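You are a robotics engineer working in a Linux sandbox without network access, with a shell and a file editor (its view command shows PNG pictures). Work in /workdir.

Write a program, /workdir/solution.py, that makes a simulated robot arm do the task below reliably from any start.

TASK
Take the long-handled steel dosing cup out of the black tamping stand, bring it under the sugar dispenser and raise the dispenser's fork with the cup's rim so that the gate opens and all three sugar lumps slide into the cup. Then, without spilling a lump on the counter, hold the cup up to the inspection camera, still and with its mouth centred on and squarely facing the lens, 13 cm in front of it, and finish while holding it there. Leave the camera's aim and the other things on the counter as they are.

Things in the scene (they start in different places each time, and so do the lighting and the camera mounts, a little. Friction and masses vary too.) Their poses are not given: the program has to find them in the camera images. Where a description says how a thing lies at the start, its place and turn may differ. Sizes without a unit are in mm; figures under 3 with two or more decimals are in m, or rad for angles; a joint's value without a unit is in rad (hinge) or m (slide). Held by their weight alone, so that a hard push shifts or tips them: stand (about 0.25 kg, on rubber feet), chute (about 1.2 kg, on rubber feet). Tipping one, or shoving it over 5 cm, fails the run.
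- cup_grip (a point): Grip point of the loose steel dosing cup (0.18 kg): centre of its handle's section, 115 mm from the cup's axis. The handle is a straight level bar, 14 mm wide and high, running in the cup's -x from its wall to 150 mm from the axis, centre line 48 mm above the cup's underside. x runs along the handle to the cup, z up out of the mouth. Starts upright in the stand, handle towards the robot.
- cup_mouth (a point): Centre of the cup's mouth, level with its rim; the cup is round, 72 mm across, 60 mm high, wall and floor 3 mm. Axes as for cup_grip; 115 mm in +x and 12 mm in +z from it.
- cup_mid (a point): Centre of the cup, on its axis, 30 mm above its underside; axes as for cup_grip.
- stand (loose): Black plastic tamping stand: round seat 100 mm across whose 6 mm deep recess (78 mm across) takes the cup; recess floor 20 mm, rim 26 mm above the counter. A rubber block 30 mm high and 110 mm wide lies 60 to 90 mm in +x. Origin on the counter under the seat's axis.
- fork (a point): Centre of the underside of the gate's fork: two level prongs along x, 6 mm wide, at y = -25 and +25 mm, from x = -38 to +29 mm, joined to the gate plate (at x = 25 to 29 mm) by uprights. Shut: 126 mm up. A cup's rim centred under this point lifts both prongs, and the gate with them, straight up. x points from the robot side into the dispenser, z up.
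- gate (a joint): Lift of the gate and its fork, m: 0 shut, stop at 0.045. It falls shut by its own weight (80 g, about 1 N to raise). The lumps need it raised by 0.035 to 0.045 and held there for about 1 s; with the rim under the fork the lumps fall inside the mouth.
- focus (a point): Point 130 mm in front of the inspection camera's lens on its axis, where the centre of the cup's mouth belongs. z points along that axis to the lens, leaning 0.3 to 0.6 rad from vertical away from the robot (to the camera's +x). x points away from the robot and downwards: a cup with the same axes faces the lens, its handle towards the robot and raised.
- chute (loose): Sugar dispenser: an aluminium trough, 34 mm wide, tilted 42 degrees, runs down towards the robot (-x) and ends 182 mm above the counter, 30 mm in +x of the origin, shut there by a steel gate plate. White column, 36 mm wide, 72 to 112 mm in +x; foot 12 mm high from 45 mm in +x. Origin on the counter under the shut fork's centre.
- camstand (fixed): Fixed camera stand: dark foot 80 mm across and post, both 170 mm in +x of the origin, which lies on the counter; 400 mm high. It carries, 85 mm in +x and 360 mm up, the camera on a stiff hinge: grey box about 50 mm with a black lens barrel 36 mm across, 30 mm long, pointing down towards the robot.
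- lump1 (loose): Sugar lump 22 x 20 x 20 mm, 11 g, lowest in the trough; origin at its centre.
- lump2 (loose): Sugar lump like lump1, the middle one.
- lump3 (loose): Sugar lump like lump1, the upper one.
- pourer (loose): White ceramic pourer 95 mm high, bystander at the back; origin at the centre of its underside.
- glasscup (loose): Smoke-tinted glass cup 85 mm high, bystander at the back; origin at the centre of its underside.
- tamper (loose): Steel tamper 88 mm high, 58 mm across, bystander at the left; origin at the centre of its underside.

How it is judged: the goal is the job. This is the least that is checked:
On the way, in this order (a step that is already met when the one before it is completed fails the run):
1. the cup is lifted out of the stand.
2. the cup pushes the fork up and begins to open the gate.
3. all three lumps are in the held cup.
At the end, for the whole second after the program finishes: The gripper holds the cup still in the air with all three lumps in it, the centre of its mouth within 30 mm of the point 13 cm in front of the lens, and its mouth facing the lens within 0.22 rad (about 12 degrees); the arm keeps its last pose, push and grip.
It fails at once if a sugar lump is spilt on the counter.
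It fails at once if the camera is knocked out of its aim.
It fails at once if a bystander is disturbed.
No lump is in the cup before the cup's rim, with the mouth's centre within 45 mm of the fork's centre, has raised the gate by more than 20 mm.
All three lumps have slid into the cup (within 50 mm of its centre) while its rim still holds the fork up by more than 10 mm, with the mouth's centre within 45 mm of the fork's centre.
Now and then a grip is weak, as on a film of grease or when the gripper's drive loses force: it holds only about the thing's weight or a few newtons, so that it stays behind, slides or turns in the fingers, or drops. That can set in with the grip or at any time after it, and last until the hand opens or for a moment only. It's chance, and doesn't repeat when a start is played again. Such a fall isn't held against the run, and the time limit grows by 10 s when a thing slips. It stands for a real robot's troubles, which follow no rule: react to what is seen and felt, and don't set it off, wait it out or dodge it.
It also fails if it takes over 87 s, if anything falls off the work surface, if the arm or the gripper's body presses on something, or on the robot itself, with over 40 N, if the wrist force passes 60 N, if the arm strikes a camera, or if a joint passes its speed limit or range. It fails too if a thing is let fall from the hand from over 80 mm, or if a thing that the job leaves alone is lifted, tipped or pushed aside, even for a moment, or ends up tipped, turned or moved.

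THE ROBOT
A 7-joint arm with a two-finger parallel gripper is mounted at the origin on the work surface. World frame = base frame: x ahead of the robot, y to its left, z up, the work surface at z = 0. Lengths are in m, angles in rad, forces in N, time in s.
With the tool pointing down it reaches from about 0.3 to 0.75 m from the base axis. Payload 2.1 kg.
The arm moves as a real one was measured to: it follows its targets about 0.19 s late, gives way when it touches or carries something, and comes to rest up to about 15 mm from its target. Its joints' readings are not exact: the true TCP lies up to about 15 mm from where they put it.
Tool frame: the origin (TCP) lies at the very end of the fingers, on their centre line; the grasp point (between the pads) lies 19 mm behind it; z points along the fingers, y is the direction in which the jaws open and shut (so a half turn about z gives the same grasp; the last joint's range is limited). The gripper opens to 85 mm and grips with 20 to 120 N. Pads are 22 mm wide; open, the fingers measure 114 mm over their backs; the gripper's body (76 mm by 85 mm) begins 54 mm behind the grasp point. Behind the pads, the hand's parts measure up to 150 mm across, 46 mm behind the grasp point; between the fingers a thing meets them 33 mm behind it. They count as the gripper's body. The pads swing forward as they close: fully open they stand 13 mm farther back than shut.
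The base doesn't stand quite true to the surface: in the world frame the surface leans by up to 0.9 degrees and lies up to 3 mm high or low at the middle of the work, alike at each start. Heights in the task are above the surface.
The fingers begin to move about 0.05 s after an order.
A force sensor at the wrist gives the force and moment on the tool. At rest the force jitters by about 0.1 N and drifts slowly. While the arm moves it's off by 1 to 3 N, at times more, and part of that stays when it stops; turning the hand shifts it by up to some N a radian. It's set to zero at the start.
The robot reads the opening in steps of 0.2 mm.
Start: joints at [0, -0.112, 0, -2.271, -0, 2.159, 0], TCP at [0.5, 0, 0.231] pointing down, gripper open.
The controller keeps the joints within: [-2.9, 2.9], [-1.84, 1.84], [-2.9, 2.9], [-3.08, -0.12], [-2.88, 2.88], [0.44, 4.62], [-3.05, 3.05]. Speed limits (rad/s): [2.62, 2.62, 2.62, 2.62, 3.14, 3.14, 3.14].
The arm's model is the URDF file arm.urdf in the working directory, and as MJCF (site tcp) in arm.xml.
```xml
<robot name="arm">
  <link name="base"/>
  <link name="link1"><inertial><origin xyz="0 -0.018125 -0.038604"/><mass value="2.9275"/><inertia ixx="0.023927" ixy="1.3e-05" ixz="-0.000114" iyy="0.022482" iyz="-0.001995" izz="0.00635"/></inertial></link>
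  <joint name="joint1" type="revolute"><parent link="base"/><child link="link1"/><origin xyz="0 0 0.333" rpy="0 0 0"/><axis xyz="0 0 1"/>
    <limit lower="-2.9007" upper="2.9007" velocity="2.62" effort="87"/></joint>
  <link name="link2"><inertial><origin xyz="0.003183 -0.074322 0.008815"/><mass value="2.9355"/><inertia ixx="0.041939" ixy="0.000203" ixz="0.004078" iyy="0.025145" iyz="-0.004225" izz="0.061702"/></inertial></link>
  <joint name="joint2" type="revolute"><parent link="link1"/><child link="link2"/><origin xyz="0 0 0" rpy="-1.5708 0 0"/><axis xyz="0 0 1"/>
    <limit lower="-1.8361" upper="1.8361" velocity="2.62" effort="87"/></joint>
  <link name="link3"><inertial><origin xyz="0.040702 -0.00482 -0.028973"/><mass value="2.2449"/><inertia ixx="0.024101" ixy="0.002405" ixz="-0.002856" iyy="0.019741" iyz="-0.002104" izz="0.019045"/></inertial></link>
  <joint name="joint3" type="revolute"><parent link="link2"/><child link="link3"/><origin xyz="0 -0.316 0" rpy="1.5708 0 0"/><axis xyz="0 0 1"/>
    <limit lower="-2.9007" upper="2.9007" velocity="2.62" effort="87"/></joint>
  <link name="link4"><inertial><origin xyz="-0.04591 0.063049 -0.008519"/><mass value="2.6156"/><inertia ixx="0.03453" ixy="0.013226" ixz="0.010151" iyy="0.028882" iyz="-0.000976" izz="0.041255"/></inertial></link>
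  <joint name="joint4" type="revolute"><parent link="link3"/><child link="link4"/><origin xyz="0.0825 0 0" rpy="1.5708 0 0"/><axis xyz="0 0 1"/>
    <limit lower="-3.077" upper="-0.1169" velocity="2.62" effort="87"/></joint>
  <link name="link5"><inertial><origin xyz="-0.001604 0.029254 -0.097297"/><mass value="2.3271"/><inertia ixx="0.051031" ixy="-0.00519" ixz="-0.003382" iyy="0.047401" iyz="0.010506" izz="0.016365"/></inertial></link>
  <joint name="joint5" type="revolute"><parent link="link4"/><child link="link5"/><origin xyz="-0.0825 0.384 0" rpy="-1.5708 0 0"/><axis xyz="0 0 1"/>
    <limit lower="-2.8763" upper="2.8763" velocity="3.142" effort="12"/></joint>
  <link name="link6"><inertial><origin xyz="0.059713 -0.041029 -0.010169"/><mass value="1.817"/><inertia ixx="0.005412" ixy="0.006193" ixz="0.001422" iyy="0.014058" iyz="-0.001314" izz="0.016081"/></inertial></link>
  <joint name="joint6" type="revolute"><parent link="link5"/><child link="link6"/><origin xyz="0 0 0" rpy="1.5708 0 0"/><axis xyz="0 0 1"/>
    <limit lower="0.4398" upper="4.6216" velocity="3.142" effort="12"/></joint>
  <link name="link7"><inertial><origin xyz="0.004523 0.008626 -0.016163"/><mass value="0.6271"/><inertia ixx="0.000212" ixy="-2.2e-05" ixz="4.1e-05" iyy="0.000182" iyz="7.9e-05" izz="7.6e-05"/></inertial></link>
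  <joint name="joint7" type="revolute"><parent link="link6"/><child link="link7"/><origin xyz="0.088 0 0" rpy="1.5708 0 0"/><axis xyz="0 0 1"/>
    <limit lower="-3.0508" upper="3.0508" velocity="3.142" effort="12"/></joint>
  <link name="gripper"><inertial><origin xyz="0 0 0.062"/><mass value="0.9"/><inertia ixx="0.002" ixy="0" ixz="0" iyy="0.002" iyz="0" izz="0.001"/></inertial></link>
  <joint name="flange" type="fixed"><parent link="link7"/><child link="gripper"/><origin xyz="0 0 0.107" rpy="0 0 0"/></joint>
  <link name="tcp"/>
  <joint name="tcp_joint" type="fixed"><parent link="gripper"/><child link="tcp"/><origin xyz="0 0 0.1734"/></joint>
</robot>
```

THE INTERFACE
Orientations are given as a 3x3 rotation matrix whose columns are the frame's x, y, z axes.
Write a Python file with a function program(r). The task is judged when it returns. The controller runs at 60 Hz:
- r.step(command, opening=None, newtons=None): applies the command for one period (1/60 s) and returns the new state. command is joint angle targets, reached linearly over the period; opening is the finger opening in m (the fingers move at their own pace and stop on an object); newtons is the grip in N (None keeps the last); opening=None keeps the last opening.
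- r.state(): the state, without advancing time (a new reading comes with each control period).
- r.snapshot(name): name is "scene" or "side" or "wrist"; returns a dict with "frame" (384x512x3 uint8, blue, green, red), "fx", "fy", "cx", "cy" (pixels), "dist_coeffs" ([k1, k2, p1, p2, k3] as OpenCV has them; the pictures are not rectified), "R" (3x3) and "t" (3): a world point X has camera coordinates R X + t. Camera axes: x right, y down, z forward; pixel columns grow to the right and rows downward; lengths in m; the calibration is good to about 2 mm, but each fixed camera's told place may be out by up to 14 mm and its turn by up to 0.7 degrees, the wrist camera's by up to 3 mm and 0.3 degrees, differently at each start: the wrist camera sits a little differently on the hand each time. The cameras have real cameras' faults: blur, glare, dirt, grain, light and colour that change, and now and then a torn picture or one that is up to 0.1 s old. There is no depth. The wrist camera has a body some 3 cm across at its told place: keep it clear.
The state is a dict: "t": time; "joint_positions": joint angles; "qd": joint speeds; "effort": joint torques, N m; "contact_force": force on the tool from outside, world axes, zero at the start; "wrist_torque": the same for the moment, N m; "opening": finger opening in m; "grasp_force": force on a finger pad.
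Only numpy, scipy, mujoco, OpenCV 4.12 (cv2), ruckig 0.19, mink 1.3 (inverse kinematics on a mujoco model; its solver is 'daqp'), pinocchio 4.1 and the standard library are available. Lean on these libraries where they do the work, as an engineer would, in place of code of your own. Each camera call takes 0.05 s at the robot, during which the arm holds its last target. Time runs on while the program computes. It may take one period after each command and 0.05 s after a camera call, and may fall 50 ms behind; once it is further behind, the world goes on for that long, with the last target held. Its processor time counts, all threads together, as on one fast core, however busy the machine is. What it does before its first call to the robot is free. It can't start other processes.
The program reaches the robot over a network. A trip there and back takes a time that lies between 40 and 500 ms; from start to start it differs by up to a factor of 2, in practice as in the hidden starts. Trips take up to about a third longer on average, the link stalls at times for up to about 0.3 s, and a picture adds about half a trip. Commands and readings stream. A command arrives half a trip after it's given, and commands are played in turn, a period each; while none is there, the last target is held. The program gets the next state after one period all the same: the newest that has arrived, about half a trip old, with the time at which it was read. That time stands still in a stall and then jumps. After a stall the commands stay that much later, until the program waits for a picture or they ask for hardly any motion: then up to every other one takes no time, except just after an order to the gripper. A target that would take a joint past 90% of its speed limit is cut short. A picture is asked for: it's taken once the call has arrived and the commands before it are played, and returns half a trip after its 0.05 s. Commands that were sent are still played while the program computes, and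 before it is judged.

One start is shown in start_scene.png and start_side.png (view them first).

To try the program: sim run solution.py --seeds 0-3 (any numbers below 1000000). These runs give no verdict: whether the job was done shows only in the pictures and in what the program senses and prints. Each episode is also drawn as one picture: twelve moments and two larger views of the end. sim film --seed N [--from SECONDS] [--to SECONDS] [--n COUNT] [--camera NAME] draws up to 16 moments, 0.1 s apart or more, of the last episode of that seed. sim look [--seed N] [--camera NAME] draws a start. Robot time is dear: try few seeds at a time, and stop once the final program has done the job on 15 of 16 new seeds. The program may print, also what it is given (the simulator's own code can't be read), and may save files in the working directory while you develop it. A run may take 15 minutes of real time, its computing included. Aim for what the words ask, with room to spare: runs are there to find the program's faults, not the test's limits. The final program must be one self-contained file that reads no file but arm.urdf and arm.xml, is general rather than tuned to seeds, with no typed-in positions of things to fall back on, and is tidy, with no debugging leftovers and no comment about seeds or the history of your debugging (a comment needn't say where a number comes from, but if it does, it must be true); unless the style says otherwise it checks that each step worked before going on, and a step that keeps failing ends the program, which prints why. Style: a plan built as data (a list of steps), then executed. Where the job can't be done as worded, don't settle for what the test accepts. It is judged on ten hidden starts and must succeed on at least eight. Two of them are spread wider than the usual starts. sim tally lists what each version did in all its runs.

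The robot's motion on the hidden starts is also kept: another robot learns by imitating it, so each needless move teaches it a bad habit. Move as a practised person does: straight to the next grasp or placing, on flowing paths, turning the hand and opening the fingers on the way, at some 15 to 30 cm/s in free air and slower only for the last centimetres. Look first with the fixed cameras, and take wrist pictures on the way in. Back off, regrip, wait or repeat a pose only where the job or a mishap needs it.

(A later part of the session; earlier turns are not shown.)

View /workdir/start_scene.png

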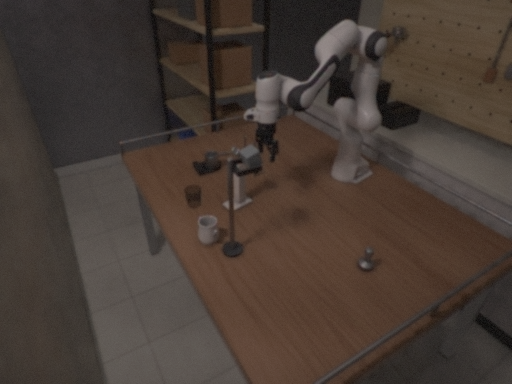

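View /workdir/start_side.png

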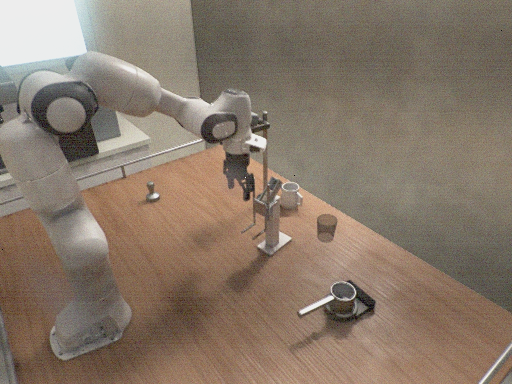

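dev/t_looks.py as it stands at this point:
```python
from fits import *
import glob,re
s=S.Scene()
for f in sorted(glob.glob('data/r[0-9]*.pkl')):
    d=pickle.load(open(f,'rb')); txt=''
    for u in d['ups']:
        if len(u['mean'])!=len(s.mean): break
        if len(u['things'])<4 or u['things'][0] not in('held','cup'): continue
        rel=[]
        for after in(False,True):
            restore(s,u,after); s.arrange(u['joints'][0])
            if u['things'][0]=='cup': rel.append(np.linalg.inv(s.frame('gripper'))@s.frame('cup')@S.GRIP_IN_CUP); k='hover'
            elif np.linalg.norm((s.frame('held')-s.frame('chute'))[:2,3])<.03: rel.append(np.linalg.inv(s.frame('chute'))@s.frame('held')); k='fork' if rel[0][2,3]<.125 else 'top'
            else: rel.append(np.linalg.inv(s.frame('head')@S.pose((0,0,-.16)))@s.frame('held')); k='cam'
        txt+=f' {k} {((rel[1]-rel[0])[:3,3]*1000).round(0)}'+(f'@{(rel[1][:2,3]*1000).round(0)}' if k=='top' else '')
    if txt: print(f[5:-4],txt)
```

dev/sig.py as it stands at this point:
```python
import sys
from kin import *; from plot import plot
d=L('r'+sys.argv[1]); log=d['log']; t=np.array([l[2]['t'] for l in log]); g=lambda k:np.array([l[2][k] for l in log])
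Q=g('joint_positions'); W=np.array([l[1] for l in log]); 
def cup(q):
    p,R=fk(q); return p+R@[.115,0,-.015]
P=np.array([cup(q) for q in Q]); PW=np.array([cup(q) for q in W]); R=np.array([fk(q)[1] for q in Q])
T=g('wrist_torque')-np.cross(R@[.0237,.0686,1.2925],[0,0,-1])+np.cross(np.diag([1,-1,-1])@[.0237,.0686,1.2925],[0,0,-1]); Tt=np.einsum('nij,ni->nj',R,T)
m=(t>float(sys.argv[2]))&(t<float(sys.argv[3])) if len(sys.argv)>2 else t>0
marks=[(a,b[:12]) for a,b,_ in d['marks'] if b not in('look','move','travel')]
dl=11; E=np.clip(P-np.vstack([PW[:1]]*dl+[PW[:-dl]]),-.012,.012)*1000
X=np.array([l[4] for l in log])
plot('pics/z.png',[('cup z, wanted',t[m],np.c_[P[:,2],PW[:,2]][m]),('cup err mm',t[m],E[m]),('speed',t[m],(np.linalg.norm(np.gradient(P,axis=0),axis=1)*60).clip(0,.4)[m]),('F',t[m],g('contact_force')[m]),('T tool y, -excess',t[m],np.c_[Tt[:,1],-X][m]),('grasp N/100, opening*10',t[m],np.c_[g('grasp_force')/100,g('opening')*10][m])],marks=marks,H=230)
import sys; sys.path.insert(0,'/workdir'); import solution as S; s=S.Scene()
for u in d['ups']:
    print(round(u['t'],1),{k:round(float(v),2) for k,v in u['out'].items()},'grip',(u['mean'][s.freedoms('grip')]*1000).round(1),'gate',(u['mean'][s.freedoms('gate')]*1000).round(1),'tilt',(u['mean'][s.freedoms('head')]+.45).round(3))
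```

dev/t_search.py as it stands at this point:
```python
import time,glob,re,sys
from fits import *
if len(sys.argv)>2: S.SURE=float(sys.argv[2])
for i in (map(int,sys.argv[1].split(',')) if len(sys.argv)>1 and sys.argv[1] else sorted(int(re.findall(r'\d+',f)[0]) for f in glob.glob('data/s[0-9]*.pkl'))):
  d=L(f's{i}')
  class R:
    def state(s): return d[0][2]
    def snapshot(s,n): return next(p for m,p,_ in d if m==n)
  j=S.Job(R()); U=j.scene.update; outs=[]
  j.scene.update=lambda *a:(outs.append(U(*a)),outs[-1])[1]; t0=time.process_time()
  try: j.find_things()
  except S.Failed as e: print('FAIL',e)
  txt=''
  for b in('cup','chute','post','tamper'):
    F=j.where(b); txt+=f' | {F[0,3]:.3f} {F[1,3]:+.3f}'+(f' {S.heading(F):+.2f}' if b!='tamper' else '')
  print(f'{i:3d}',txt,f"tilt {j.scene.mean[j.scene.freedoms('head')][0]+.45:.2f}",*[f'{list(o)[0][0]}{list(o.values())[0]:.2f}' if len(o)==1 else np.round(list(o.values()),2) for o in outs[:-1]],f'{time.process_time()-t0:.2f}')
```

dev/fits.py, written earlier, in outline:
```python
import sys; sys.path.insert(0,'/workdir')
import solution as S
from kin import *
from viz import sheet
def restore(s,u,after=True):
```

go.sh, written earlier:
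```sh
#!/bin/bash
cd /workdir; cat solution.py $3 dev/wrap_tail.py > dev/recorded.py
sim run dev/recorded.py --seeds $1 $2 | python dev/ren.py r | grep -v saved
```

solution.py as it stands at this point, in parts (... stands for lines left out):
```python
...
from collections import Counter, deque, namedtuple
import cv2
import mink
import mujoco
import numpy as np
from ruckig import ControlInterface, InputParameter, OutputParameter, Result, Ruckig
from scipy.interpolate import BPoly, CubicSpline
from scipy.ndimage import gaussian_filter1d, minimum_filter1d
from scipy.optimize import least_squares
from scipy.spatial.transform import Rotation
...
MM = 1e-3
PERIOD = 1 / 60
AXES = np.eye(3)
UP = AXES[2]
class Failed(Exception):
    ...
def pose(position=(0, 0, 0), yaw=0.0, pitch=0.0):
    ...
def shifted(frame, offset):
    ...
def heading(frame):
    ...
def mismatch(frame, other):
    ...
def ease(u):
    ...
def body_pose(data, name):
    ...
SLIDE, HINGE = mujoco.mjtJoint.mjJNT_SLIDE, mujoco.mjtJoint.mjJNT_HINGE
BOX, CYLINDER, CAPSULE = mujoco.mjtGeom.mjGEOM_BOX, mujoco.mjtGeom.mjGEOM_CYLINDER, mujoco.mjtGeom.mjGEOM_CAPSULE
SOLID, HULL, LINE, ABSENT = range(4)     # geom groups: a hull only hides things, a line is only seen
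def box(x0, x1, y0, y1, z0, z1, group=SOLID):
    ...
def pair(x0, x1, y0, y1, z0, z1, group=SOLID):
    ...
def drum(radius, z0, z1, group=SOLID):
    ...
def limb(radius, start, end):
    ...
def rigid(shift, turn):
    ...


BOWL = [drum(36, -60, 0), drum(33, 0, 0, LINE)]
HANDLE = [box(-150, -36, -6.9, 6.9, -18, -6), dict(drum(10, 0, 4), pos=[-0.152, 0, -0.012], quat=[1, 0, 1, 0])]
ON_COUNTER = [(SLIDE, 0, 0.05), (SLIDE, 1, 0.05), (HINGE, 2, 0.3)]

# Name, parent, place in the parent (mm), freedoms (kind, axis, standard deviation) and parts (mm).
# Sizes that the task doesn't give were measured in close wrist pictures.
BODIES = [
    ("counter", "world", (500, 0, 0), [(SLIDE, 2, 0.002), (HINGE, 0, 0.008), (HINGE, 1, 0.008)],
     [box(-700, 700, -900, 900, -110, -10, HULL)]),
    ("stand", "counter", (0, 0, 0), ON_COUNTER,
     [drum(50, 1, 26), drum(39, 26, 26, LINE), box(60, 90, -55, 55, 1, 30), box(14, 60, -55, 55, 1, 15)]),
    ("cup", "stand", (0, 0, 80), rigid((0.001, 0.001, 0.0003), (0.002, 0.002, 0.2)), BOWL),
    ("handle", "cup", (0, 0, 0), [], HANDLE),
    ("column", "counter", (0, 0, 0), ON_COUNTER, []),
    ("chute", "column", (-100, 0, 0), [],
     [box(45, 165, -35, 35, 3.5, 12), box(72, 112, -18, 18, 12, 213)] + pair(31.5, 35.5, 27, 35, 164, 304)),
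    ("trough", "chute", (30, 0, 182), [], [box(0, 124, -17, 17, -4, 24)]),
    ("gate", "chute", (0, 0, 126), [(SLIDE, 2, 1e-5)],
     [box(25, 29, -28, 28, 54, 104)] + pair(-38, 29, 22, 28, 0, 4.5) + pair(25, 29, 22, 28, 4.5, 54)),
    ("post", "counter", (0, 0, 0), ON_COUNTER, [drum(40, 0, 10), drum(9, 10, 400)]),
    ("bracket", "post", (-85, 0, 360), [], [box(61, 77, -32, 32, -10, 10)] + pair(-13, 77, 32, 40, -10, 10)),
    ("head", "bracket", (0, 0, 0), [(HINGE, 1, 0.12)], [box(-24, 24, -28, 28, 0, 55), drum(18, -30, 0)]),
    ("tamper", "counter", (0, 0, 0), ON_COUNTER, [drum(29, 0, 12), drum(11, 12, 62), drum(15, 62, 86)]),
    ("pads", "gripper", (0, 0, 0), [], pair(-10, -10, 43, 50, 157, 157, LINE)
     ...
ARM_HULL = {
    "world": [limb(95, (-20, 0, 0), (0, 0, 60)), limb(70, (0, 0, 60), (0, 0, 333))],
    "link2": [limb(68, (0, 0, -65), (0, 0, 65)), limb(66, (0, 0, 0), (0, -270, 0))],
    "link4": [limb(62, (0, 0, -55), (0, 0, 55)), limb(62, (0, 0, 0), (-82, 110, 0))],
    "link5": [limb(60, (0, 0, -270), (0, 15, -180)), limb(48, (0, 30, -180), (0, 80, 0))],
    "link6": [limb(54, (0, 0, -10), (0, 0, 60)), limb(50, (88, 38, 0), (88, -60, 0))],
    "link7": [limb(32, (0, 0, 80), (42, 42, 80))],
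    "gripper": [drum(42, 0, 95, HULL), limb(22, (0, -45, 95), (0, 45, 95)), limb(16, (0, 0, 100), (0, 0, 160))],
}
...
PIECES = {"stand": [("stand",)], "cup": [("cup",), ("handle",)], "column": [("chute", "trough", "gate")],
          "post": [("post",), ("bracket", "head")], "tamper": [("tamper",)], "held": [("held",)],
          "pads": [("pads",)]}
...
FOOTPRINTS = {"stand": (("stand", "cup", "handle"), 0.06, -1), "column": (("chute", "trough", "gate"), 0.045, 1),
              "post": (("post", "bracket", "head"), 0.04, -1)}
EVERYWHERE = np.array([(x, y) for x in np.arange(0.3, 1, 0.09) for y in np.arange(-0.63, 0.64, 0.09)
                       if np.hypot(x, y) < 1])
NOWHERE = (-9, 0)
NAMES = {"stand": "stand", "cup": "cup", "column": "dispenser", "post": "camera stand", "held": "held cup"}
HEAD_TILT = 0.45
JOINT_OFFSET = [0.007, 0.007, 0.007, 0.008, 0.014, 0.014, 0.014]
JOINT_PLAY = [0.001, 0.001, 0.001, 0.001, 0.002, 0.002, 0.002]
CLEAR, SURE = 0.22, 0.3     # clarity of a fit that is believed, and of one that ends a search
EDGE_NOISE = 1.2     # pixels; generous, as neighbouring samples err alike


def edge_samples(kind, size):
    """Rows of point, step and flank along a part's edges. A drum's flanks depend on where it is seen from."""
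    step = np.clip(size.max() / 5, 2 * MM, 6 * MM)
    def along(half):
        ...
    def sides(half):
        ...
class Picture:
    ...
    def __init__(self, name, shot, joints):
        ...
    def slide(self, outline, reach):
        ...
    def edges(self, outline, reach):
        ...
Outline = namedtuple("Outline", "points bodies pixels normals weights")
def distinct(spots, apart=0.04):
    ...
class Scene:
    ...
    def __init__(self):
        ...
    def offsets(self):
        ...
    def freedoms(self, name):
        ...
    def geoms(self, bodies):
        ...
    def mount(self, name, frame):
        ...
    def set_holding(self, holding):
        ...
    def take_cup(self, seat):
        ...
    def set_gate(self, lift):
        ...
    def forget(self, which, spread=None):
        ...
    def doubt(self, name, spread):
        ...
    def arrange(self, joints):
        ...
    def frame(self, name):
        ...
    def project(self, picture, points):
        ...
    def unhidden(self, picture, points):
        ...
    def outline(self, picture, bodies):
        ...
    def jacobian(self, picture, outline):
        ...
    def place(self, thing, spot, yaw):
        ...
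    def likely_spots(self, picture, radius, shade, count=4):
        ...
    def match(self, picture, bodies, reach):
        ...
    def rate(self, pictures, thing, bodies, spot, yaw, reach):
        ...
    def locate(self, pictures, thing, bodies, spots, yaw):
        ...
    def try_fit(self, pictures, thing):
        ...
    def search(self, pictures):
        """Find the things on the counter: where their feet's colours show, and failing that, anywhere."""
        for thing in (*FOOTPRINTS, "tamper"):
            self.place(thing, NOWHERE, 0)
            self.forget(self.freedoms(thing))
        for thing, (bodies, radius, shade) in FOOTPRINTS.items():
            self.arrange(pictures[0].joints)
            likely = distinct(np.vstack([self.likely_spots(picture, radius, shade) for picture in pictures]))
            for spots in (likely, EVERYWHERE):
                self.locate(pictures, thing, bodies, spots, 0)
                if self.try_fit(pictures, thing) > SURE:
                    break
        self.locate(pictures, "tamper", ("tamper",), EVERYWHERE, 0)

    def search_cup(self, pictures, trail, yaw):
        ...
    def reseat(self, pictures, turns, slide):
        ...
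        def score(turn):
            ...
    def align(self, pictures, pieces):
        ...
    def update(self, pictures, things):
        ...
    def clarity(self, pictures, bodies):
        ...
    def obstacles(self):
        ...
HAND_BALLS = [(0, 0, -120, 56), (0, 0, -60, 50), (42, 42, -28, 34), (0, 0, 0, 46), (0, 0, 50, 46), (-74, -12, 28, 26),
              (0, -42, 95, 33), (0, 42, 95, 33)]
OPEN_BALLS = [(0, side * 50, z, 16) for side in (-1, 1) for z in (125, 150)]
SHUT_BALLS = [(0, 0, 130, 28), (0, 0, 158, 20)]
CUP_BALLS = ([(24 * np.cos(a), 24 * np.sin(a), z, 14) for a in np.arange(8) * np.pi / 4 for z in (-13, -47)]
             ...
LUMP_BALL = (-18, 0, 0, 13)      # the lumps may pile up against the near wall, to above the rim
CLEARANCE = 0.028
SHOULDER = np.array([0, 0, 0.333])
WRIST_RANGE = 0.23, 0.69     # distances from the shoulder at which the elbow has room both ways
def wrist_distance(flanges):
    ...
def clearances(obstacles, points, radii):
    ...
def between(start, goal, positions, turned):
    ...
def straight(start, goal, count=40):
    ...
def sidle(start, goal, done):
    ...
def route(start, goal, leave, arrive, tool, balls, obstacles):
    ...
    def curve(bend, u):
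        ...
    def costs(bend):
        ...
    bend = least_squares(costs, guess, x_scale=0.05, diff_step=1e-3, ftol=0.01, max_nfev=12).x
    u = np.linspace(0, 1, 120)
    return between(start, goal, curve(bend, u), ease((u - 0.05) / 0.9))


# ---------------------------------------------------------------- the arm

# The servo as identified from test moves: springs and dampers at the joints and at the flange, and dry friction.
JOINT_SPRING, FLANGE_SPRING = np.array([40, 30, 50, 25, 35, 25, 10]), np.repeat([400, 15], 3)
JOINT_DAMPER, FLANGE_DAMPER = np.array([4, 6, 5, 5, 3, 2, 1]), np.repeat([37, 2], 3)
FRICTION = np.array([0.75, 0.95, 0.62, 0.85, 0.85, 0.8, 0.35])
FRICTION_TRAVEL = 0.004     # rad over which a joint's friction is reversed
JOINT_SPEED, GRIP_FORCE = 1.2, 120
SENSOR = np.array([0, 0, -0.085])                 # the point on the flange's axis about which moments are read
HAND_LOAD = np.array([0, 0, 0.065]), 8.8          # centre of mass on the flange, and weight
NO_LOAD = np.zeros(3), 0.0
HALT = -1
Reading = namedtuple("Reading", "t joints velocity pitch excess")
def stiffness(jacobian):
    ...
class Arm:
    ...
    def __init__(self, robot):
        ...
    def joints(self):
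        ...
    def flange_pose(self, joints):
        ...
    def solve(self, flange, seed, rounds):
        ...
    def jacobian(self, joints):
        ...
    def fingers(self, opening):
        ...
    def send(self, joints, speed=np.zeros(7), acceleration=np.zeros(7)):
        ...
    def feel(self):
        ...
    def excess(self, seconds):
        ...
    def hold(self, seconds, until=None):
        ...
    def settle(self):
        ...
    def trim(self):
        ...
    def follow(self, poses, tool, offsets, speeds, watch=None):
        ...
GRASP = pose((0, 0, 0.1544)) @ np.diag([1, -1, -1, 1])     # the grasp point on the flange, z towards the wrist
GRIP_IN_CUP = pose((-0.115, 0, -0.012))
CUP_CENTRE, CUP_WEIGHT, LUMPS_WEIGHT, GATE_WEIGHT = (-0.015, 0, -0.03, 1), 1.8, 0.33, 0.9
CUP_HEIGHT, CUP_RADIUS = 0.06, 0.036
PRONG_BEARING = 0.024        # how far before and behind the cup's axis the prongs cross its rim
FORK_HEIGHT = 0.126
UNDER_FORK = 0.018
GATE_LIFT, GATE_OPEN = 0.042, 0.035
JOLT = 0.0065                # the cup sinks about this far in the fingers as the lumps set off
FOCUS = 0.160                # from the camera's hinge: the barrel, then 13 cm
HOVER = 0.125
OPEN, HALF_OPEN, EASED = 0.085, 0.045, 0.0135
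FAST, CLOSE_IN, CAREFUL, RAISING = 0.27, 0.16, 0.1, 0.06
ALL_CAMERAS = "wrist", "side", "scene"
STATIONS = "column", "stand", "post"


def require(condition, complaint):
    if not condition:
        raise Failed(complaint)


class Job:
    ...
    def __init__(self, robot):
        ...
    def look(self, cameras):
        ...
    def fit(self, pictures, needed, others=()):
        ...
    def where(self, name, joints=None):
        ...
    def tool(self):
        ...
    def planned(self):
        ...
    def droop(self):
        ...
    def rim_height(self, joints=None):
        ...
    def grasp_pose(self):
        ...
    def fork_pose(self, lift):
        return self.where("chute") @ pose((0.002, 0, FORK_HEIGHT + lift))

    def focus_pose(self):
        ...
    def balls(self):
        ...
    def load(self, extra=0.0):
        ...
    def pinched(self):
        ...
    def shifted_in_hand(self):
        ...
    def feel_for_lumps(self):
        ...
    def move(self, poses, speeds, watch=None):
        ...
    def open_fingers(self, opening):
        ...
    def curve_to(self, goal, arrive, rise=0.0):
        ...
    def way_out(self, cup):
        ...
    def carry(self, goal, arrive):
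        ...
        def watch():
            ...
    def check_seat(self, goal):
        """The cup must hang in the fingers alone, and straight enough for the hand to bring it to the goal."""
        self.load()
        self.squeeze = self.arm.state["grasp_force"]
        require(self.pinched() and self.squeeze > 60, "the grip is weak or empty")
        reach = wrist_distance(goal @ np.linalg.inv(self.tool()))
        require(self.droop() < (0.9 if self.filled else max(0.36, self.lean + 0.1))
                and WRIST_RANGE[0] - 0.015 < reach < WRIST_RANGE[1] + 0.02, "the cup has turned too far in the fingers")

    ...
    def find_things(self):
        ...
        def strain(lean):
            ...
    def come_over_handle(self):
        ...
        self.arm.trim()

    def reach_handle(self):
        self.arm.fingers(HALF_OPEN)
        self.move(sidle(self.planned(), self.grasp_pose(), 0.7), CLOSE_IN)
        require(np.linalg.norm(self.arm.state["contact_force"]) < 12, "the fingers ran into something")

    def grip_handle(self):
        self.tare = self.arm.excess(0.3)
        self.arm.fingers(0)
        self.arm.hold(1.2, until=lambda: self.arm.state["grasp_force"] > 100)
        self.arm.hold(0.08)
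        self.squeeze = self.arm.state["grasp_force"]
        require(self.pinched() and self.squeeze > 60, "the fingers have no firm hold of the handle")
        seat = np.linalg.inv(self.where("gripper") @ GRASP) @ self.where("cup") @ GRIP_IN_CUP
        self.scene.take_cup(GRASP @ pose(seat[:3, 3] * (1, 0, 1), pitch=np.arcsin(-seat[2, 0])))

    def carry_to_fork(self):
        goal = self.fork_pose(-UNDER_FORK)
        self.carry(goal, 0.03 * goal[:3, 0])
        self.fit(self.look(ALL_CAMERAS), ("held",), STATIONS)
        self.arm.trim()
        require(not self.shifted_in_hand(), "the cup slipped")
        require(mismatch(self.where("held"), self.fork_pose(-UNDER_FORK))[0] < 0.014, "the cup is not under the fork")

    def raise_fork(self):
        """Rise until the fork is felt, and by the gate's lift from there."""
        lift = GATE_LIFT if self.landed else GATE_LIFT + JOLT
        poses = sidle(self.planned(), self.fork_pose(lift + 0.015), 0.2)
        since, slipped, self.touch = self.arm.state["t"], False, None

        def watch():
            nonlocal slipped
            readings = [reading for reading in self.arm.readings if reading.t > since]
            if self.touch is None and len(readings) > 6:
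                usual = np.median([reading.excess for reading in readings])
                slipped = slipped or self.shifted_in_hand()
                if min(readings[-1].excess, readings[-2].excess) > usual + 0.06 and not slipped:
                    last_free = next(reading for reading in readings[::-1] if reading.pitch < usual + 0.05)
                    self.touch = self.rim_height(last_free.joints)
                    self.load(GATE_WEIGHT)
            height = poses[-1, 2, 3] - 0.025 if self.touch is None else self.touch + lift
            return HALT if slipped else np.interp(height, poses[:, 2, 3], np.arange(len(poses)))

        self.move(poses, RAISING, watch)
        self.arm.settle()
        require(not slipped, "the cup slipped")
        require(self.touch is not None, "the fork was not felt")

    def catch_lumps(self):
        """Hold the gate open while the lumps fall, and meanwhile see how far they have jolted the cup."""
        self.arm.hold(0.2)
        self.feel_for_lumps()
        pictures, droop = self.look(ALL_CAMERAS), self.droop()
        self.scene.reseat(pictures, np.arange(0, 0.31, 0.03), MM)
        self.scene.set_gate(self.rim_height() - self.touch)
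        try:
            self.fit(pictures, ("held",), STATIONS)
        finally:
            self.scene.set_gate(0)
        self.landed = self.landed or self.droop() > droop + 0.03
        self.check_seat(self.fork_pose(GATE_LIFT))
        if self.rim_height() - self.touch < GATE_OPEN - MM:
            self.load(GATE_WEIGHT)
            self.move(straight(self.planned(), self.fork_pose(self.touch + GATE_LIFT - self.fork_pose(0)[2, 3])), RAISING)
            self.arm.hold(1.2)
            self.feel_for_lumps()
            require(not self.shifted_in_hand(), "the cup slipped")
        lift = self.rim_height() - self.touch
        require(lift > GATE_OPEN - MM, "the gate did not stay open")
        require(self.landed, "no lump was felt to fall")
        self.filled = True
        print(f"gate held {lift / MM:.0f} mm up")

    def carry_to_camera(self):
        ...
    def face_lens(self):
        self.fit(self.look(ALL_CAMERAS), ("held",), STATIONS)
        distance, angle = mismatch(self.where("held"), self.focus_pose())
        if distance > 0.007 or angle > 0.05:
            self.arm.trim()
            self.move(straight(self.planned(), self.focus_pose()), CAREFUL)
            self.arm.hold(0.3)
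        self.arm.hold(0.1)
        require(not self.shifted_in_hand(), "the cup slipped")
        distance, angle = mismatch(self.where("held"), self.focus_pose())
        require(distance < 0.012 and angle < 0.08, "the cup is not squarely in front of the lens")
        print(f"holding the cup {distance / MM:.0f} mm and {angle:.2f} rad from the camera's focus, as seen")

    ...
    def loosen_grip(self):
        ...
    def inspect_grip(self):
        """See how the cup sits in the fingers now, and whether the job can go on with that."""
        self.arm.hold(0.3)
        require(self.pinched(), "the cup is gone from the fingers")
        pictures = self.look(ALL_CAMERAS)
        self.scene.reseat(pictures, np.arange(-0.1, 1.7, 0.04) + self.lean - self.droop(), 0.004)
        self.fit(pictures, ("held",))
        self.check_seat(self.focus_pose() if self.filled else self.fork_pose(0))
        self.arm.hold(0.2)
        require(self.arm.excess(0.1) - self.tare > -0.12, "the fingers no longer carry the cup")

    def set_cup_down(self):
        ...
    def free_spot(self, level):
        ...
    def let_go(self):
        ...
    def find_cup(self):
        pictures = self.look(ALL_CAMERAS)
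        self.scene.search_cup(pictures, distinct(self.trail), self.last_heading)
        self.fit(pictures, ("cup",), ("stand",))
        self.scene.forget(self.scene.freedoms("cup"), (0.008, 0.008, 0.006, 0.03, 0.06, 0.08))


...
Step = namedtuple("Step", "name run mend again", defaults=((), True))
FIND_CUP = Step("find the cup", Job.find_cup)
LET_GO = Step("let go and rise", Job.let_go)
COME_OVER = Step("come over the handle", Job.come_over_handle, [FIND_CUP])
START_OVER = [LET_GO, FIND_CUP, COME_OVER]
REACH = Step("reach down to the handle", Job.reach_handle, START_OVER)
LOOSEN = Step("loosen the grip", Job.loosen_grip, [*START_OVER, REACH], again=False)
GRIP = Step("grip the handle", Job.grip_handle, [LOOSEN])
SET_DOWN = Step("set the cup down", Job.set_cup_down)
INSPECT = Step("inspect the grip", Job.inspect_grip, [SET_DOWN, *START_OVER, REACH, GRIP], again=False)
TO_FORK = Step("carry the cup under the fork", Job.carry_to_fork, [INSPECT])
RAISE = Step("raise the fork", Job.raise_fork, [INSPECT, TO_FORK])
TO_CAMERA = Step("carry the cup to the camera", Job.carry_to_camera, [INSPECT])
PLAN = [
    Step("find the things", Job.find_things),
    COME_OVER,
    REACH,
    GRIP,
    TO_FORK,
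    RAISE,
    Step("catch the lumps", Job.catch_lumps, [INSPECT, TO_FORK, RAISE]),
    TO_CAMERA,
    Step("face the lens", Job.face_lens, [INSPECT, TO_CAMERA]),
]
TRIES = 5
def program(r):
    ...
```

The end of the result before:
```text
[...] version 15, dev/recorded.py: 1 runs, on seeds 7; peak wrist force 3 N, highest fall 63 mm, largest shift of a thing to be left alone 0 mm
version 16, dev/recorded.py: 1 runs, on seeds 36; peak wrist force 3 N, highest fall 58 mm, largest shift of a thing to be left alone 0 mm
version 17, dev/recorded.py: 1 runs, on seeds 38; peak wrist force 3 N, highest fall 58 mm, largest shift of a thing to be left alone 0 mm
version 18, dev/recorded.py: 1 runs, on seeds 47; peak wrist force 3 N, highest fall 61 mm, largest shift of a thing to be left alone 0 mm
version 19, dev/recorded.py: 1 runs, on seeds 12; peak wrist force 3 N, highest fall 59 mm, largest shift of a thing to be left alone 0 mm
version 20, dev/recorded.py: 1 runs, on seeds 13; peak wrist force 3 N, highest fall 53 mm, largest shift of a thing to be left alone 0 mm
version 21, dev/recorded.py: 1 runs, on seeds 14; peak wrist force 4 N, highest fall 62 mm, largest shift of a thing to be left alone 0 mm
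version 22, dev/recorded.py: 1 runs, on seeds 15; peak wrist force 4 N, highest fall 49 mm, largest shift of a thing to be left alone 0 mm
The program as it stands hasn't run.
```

```bash
cd /workdir && python - <<'E'
s=open('solution.py').read()
def rep(a,b,n=1):
    global s
    assert s.count(a)==n,(a,s.count(a)); s=s.replace(a,b)
rep('''    def grip_handle(self):
        self.tare = self.arm.excess(0.3)
        self.arm.fingers(0)
        self.arm.hold(1.2, until=lambda: self.arm.state["grasp_force"] > 100)
        self.arm.hold(0.08)
''','''    def grip_handle(self):
        """Close the fingers, and meanwhile take a second look at the stations, now that the arm stands elsewhere."""
        self.tare = self.arm.excess(0.3)
        self.arm.fingers(0)
        self.arm.hold(PERIOD)
        self.scene.update(self.look(("side", "scene")), STATIONS)
        self.arm.hold(0.6, until=lambda: self.arm.state["grasp_force"] > 100)
        self.arm.hold(0.05)
''')
rep('''        self.fit(self.look(ALL_CAMERAS), ("held",), STATIONS)
        self.arm.trim()
        require(not self.shifted_in_hand(), "the cup slipped")
        require(mismatch(self.where("held"), self.fork_pose(-UNDER_FORK))[0] < 0.014, "the cup is not under the fork")
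''','''        require(mismatch(self.where("held"), goal)[0] < 0.012, "the cup is not under the fork")
''')
rep('''        since, slipped, self.touch = self.arm.state["t"], False, None
''','''        since, lowest = self.arm.state["t"], self.fork_pose(-0.009)[2, 3]
        slipped, self.touch = False, None
''')
rep('''                if min(readings[-1].excess, readings[-2].excess) > usual + 0.06 and not slipped:
''','''                pressed = min(readings[-1].excess, readings[-2].excess) > usual + 0.06
                if pressed and not slipped and self.rim_height() > lowest:
''')
rep("pose((0.002, 0, FORK_HEIGHT + lift))","pose((0, 0, FORK_HEIGHT + lift))")
rep("(0.9 if self.filled else max","(0.9 if self.landed else max")
rep('''        pictures, droop = self.look(ALL_CAMERAS), self.droop()
        self.scene.reseat(pictures, np.arange(0, 0.31, 0.03), MM)
''','''        pictures, droop = self.look(ALL_CAMERAS), self.droop()
        self.scene.reseat(pictures, SMALL_PIVOTS, MM)
''')
rep('''        self.fit(self.look(ALL_CAMERAS), ("held",), STATIONS)
        distance, angle''','''        pictures = self.look(ALL_CAMERAS)
        self.scene.reseat(pictures, SMALL_PIVOTS, MM)
        self.fit(pictures, ("held",), STATIONS)
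        distance, angle''')
rep('''STATIONS = "column", "stand", "post"
''','''STATIONS = "column", "stand", "post"
SMALL_PIVOTS = np.arange(0, 0.31, 0.03)
''')
rep("were measured in close wrist pictures.","were estimated from pictures.")
rep("# The servo as identified from test moves: springs","# A model of the servo: springs")
open('solution.py','w').write(s)
E
export OMP_NUM_THREADS=1 OPENBLAS_NUM_THREADS=1; rm data/r[0-9]*.pkl; dev/go.sh 19-21 ""; dev/go.sh 55 ""; python dev/t_looks.py; python dev/sig.py 19 >/dev/null
```

View /workdir/pics/z.png

```text
seed 19: ran (17.92 s, 3.69 s of it while the program computed)
  peaks (forces smoothed over 0.04 s; joint_speed as a share of its limit): {'wrist_N': 3.29, 'joint_speed': 0.33}
  printed:
    gate held 38 mm up
    holding the cup 2 mm and 0.01 rad from the camera's focus, as seen
    end t 16.5
seed 20: ran (15.43 s, 1.22 s of it while the program computed)
  peaks (forces smoothed over 0.04 s; joint_speed as a share of its limit): {'wrist_N': 3.58, 'joint_speed': 0.35}
  printed:
    gate held 37 mm up
    holding the cup 2 mm and 0.00 rad from the camera's focus, as seen
    end t 14.0
seed 21: ran (17.99 s, 2.4 s of it while the program computed)
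  peaks (forces smoothed over 0.04 s; joint_speed as a share of its limit): {'wrist_N': 3.72, 'joint_speed': 0.39}
  printed:
    gate held 38 mm up
    holding the cup 3 mm and 0.01 rad from the camera's focus, as seen
    end t 16.5417
seed 19 drawn, picture: /workdir/pics/film_94_19.png
seed 20 drawn, picture: /workdir/pics/film_94_20.png
seed 21 drawn, picture: /workdir/pics/film_94_21.png
3 run
seed 55: ran (18.85 s, 1.35 s of it while the program computed)
  peaks (forces smoothed over 0.04 s; joint_speed as a share of its limit): {'wrist_N': 3.49, 'joint_speed': 0.3}
  printed:
    gate held 37 mm up
    holding the cup 2 mm and 0.01 rad from the camera's focus, as seen
    end t 17.3667
seed 55 drawn, picture: /workdir/pics/film_95_55.png
1 run
r19  hover [-0.  0. -0.] top [ 1. -1. -1.]@[3. 0.] cam [1. 3. 0.]
r20  hover [ 9. -4. -2.] top [-1. -3.  4.]@[ 1. -2.] cam [-1.  0.  0.]
r21  hover [3. 0. 1.] top [-4. -0. -0.]@[-2. -1.] cam [-1. -0.  2.]
r55  hover [-4.  0. -1.] top [ 1. -0.  2.]@[ 3. -1.] cam [-0.  0.  2.]
```

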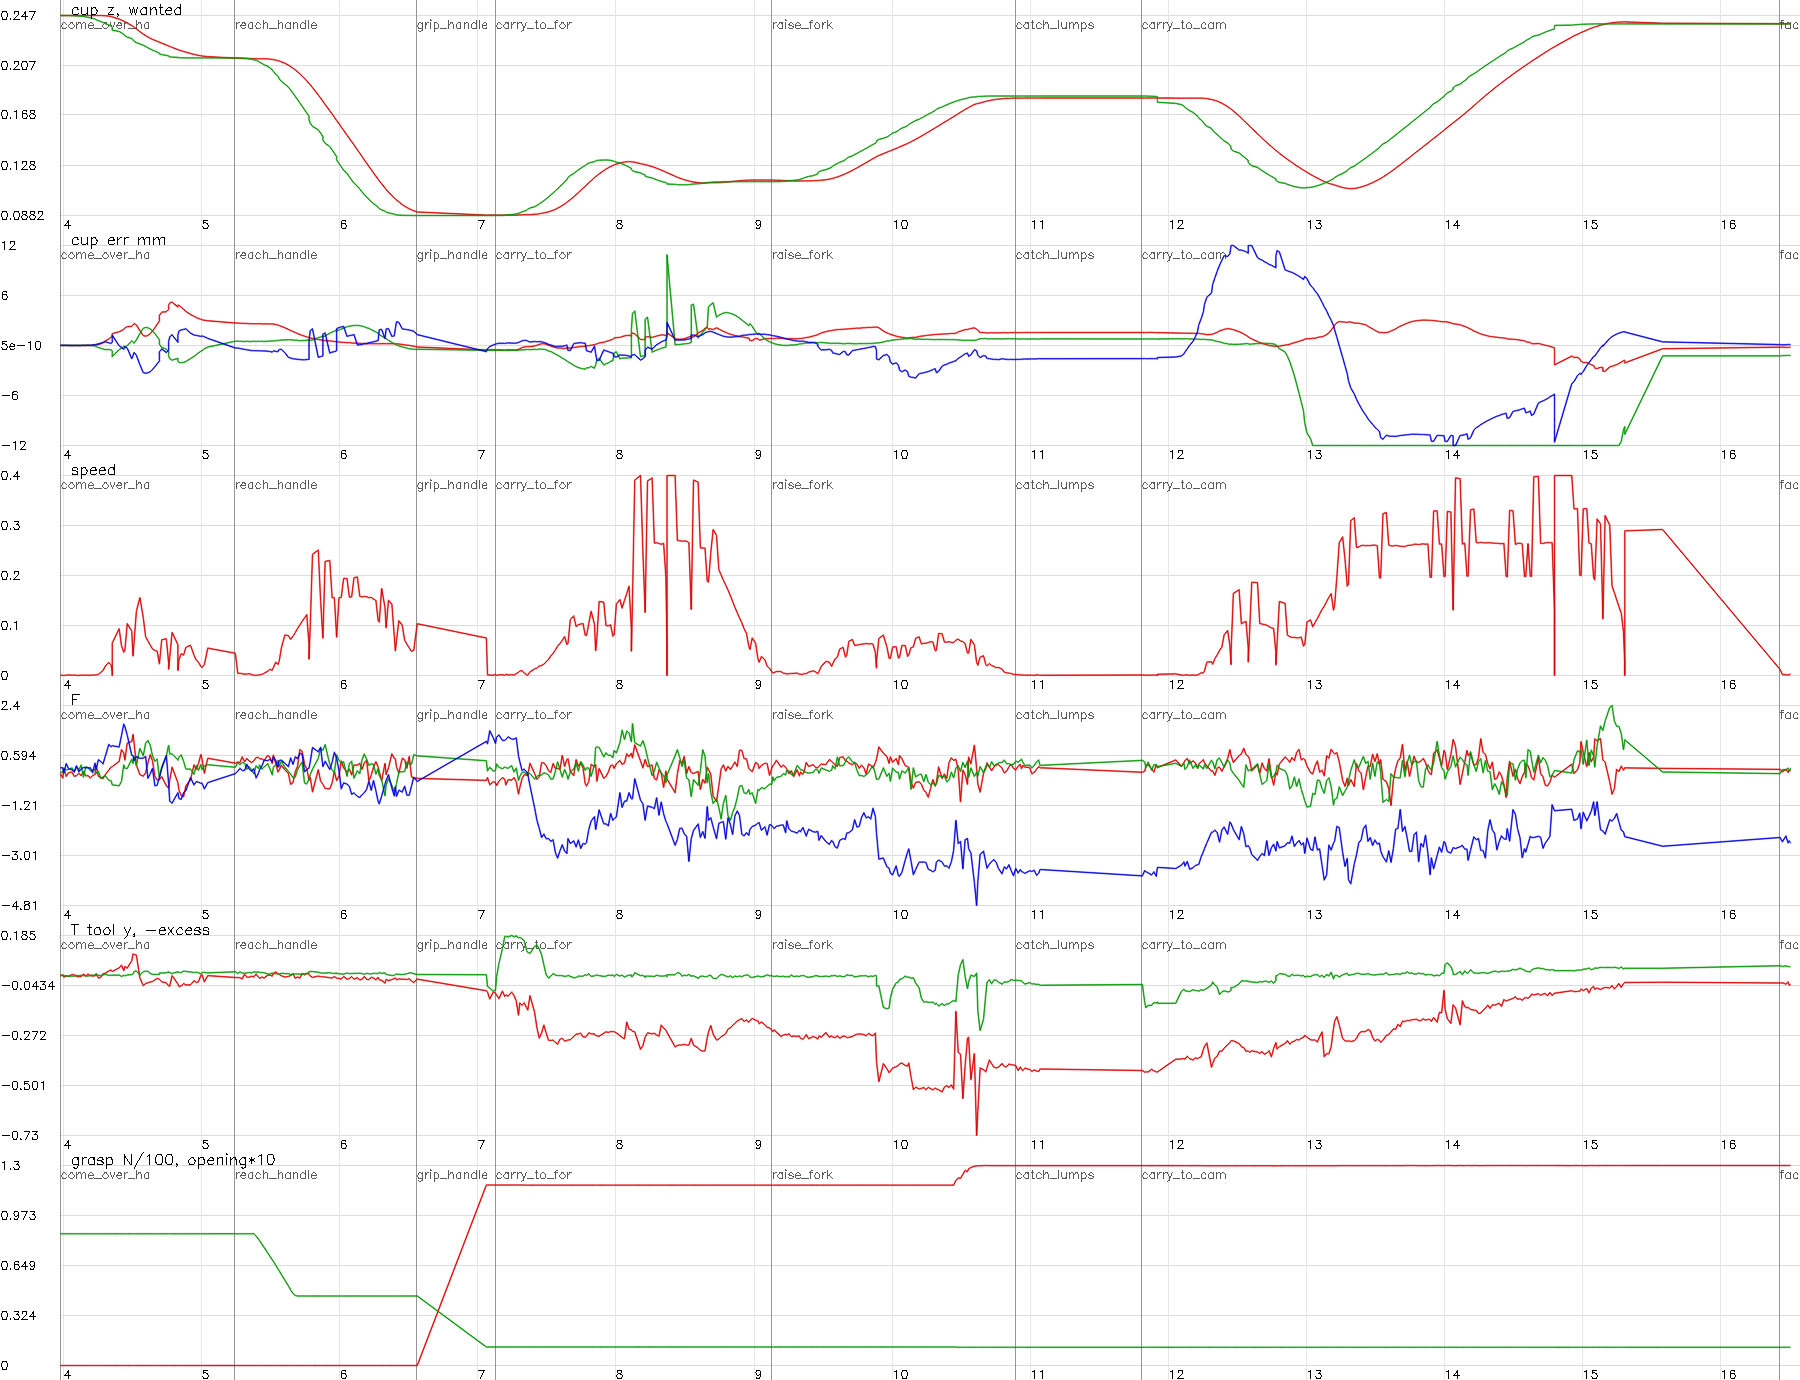

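```bash
cd /workdir && export OMP_NUM_THREADS=1 OPENBLAS_NUM_THREADS=1; python dev/sig.py 21 | head -6; python - <<'E'
s=open('solution.py').read()
def rep(a,b,n=1):
    global s
    assert s.count(a)==n,(a,s.count(a)); s=s.replace(a,b)
rep('''            likely = distinct(np.vstack([self.likely_spots(picture, radius, shade) for picture in pictures]))
            for spots in (likely, EVERYWHERE):
                self.locate(pictures, thing, bodies, spots, 0)
''','''            plain, glaring = (np.vstack([self.likely_spots(picture, radius, sign * shade) for picture in pictures])
                              for sign in (1, -1))
            for spots in (plain, np.r_[plain, glaring], EVERYWHERE):
                self.locate(pictures, thing, bodies, distinct(spots), 0)
''')
rep("where their feet's colours show, and failing that, anywhere.","where something like their feet shows, or failing that, anywhere.")
rep("CLEAR, SURE = 0.22, 0.3 ","CLEAR, SURE = 0.22, 0.28")
open('solution.py','w').write(s)
E
python dev/t_search.py 16,19,21,50,63
```

```text
1.1 {'stand': 0.28} grip [0. 0. 0. 0. 0. 0.] gate [0.] tilt [0.45]
2.1 {'stand': 0.28} grip [0. 0. 0. 0. 0. 0.] gate [0.] tilt [0.45]
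2.4 {'column': 0.34} grip [0. 0. 0. 0. 0. 0.] gate [-0.] tilt [0.45]
2.6 {'post': 0.34} grip [0. 0. 0. 0. 0. 0.] gate [0.] tilt [0.495]
2.9 {'column': 0.34, 'stand': 0.35, 'post': 0.34, 'cup': 0.48, 'tamper': 0.32} grip [0. 0. 0. 0. 0. 0.] gate [0.] tilt [0.494]
2.9 {'pads': 0.96, 'stand': 0.8, 'cup': 0.0, 'column': 0.79, 'post': 0.92} grip [0. 0. 0. 0. 0. 0.] gate [-0.] tilt [0.495]
 16  | 0.554 -0.390 -0.00 | 0.579 +0.023 -0.09 | 0.761 +0.202 +0.05 | 0.565 +0.499 tilt 0.46 s0.56 c0.41 p0.40 [0.49 0.6  0.41 0.64 0.4 ] 1.28
 19  | 0.601 +0.017 -0.22 | 0.617 -0.205 -0.27 | 0.776 +0.324 -0.14 | 0.531 +0.492 tilt 0.47 s0.55 c0.54 p0.10 p0.10 p0.52 [0.54 0.59 0.53 0.57 0.45] 5.40
 21  | 0.525 -0.260 -0.34 | 0.524 +0.234 -0.30 | 0.671 +0.072 +0.09 | 0.433 +0.503 tilt 0.37 s0.36 c0.36 p0.40 [0.37 0.35 0.4  0.51 0.34] 1.59
 50  | 0.583 -0.283 +0.26 | 0.558 +0.089 +0.11 | 0.781 +0.340 -0.03 | 0.534 +0.517 tilt 0.44 s0.47 c0.33 p0.10 p0.43 [0.42 0.48 0.43 0.6  0.35] 2.17
 63  | 0.570 -0.063 +0.01 | 0.629 +0.281 -0.13 | 0.758 -0.315 -0.01 | 0.598 +0.474 tilt 0.47 s0.37 c0.28 p0.38 [0.28 0.35 0.38 0.5  0.37] 1.67
```

```bash
cd /workdir && export OMP_NUM_THREADS=1 OPENBLAS_NUM_THREADS=1; cat > dev/t_head.py <<'E'
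import sys
from fits import *
def crop(s,p,label,half=28,out=440,wire=True):
    s.arrange(p.joints); c=s.project(p,(s.frame('bracket')@[.02,0,0,1])[None,:3])[0]; k=out/2/half; A=np.float32([[k,0,out/2-k*c[0]],[0,k,out/2-k*c[1]]])
    im=cv2.warpAffine(p.frame,A,(out,out),flags=cv2.INTER_CUBIC).astype(np.float32); im=np.uint8(np.clip(im/np.percentile(im,99.5)*240,0,255)); cv2.putText(im,label,(5,20),0,.6,(0,255,255),2)
    for a in s.outline(p,('post','bracket','head')).pixels@A[:,:2].T+A[:,2]: cv2.circle(im,tuple(np.round(a*8).astype(int)),9,(0,255,0),-1,cv2.LINE_AA,3)
    return im
if __name__=='__main__':
  ims=[]
  for seed in sys.argv[1].split(','):
    d=L('r'+seed); s=S.Scene()
    for u in d['ups']:
        if len(u['things'])<3 or len(u['idx'])<2: continue
        restore(s,u)
        for i,q in zip(u['idx'],u['joints']):
            n,shot,_=d['pics'][i]
            if n!='wrist': ims.append(crop(s,S.Picture(n,shot,q),f"{seed} {n} {u['t']:.0f}s yaw {s.mean[s.freedoms('post')[2]]:.2f} tilt {s.mean[s.freedoms('head')[0]]+.45:.2f}"))
  sheet('pics/z.png',ims,4)
E
python dev/t_head.py 19,20
```

View /workdir/pics/z.png

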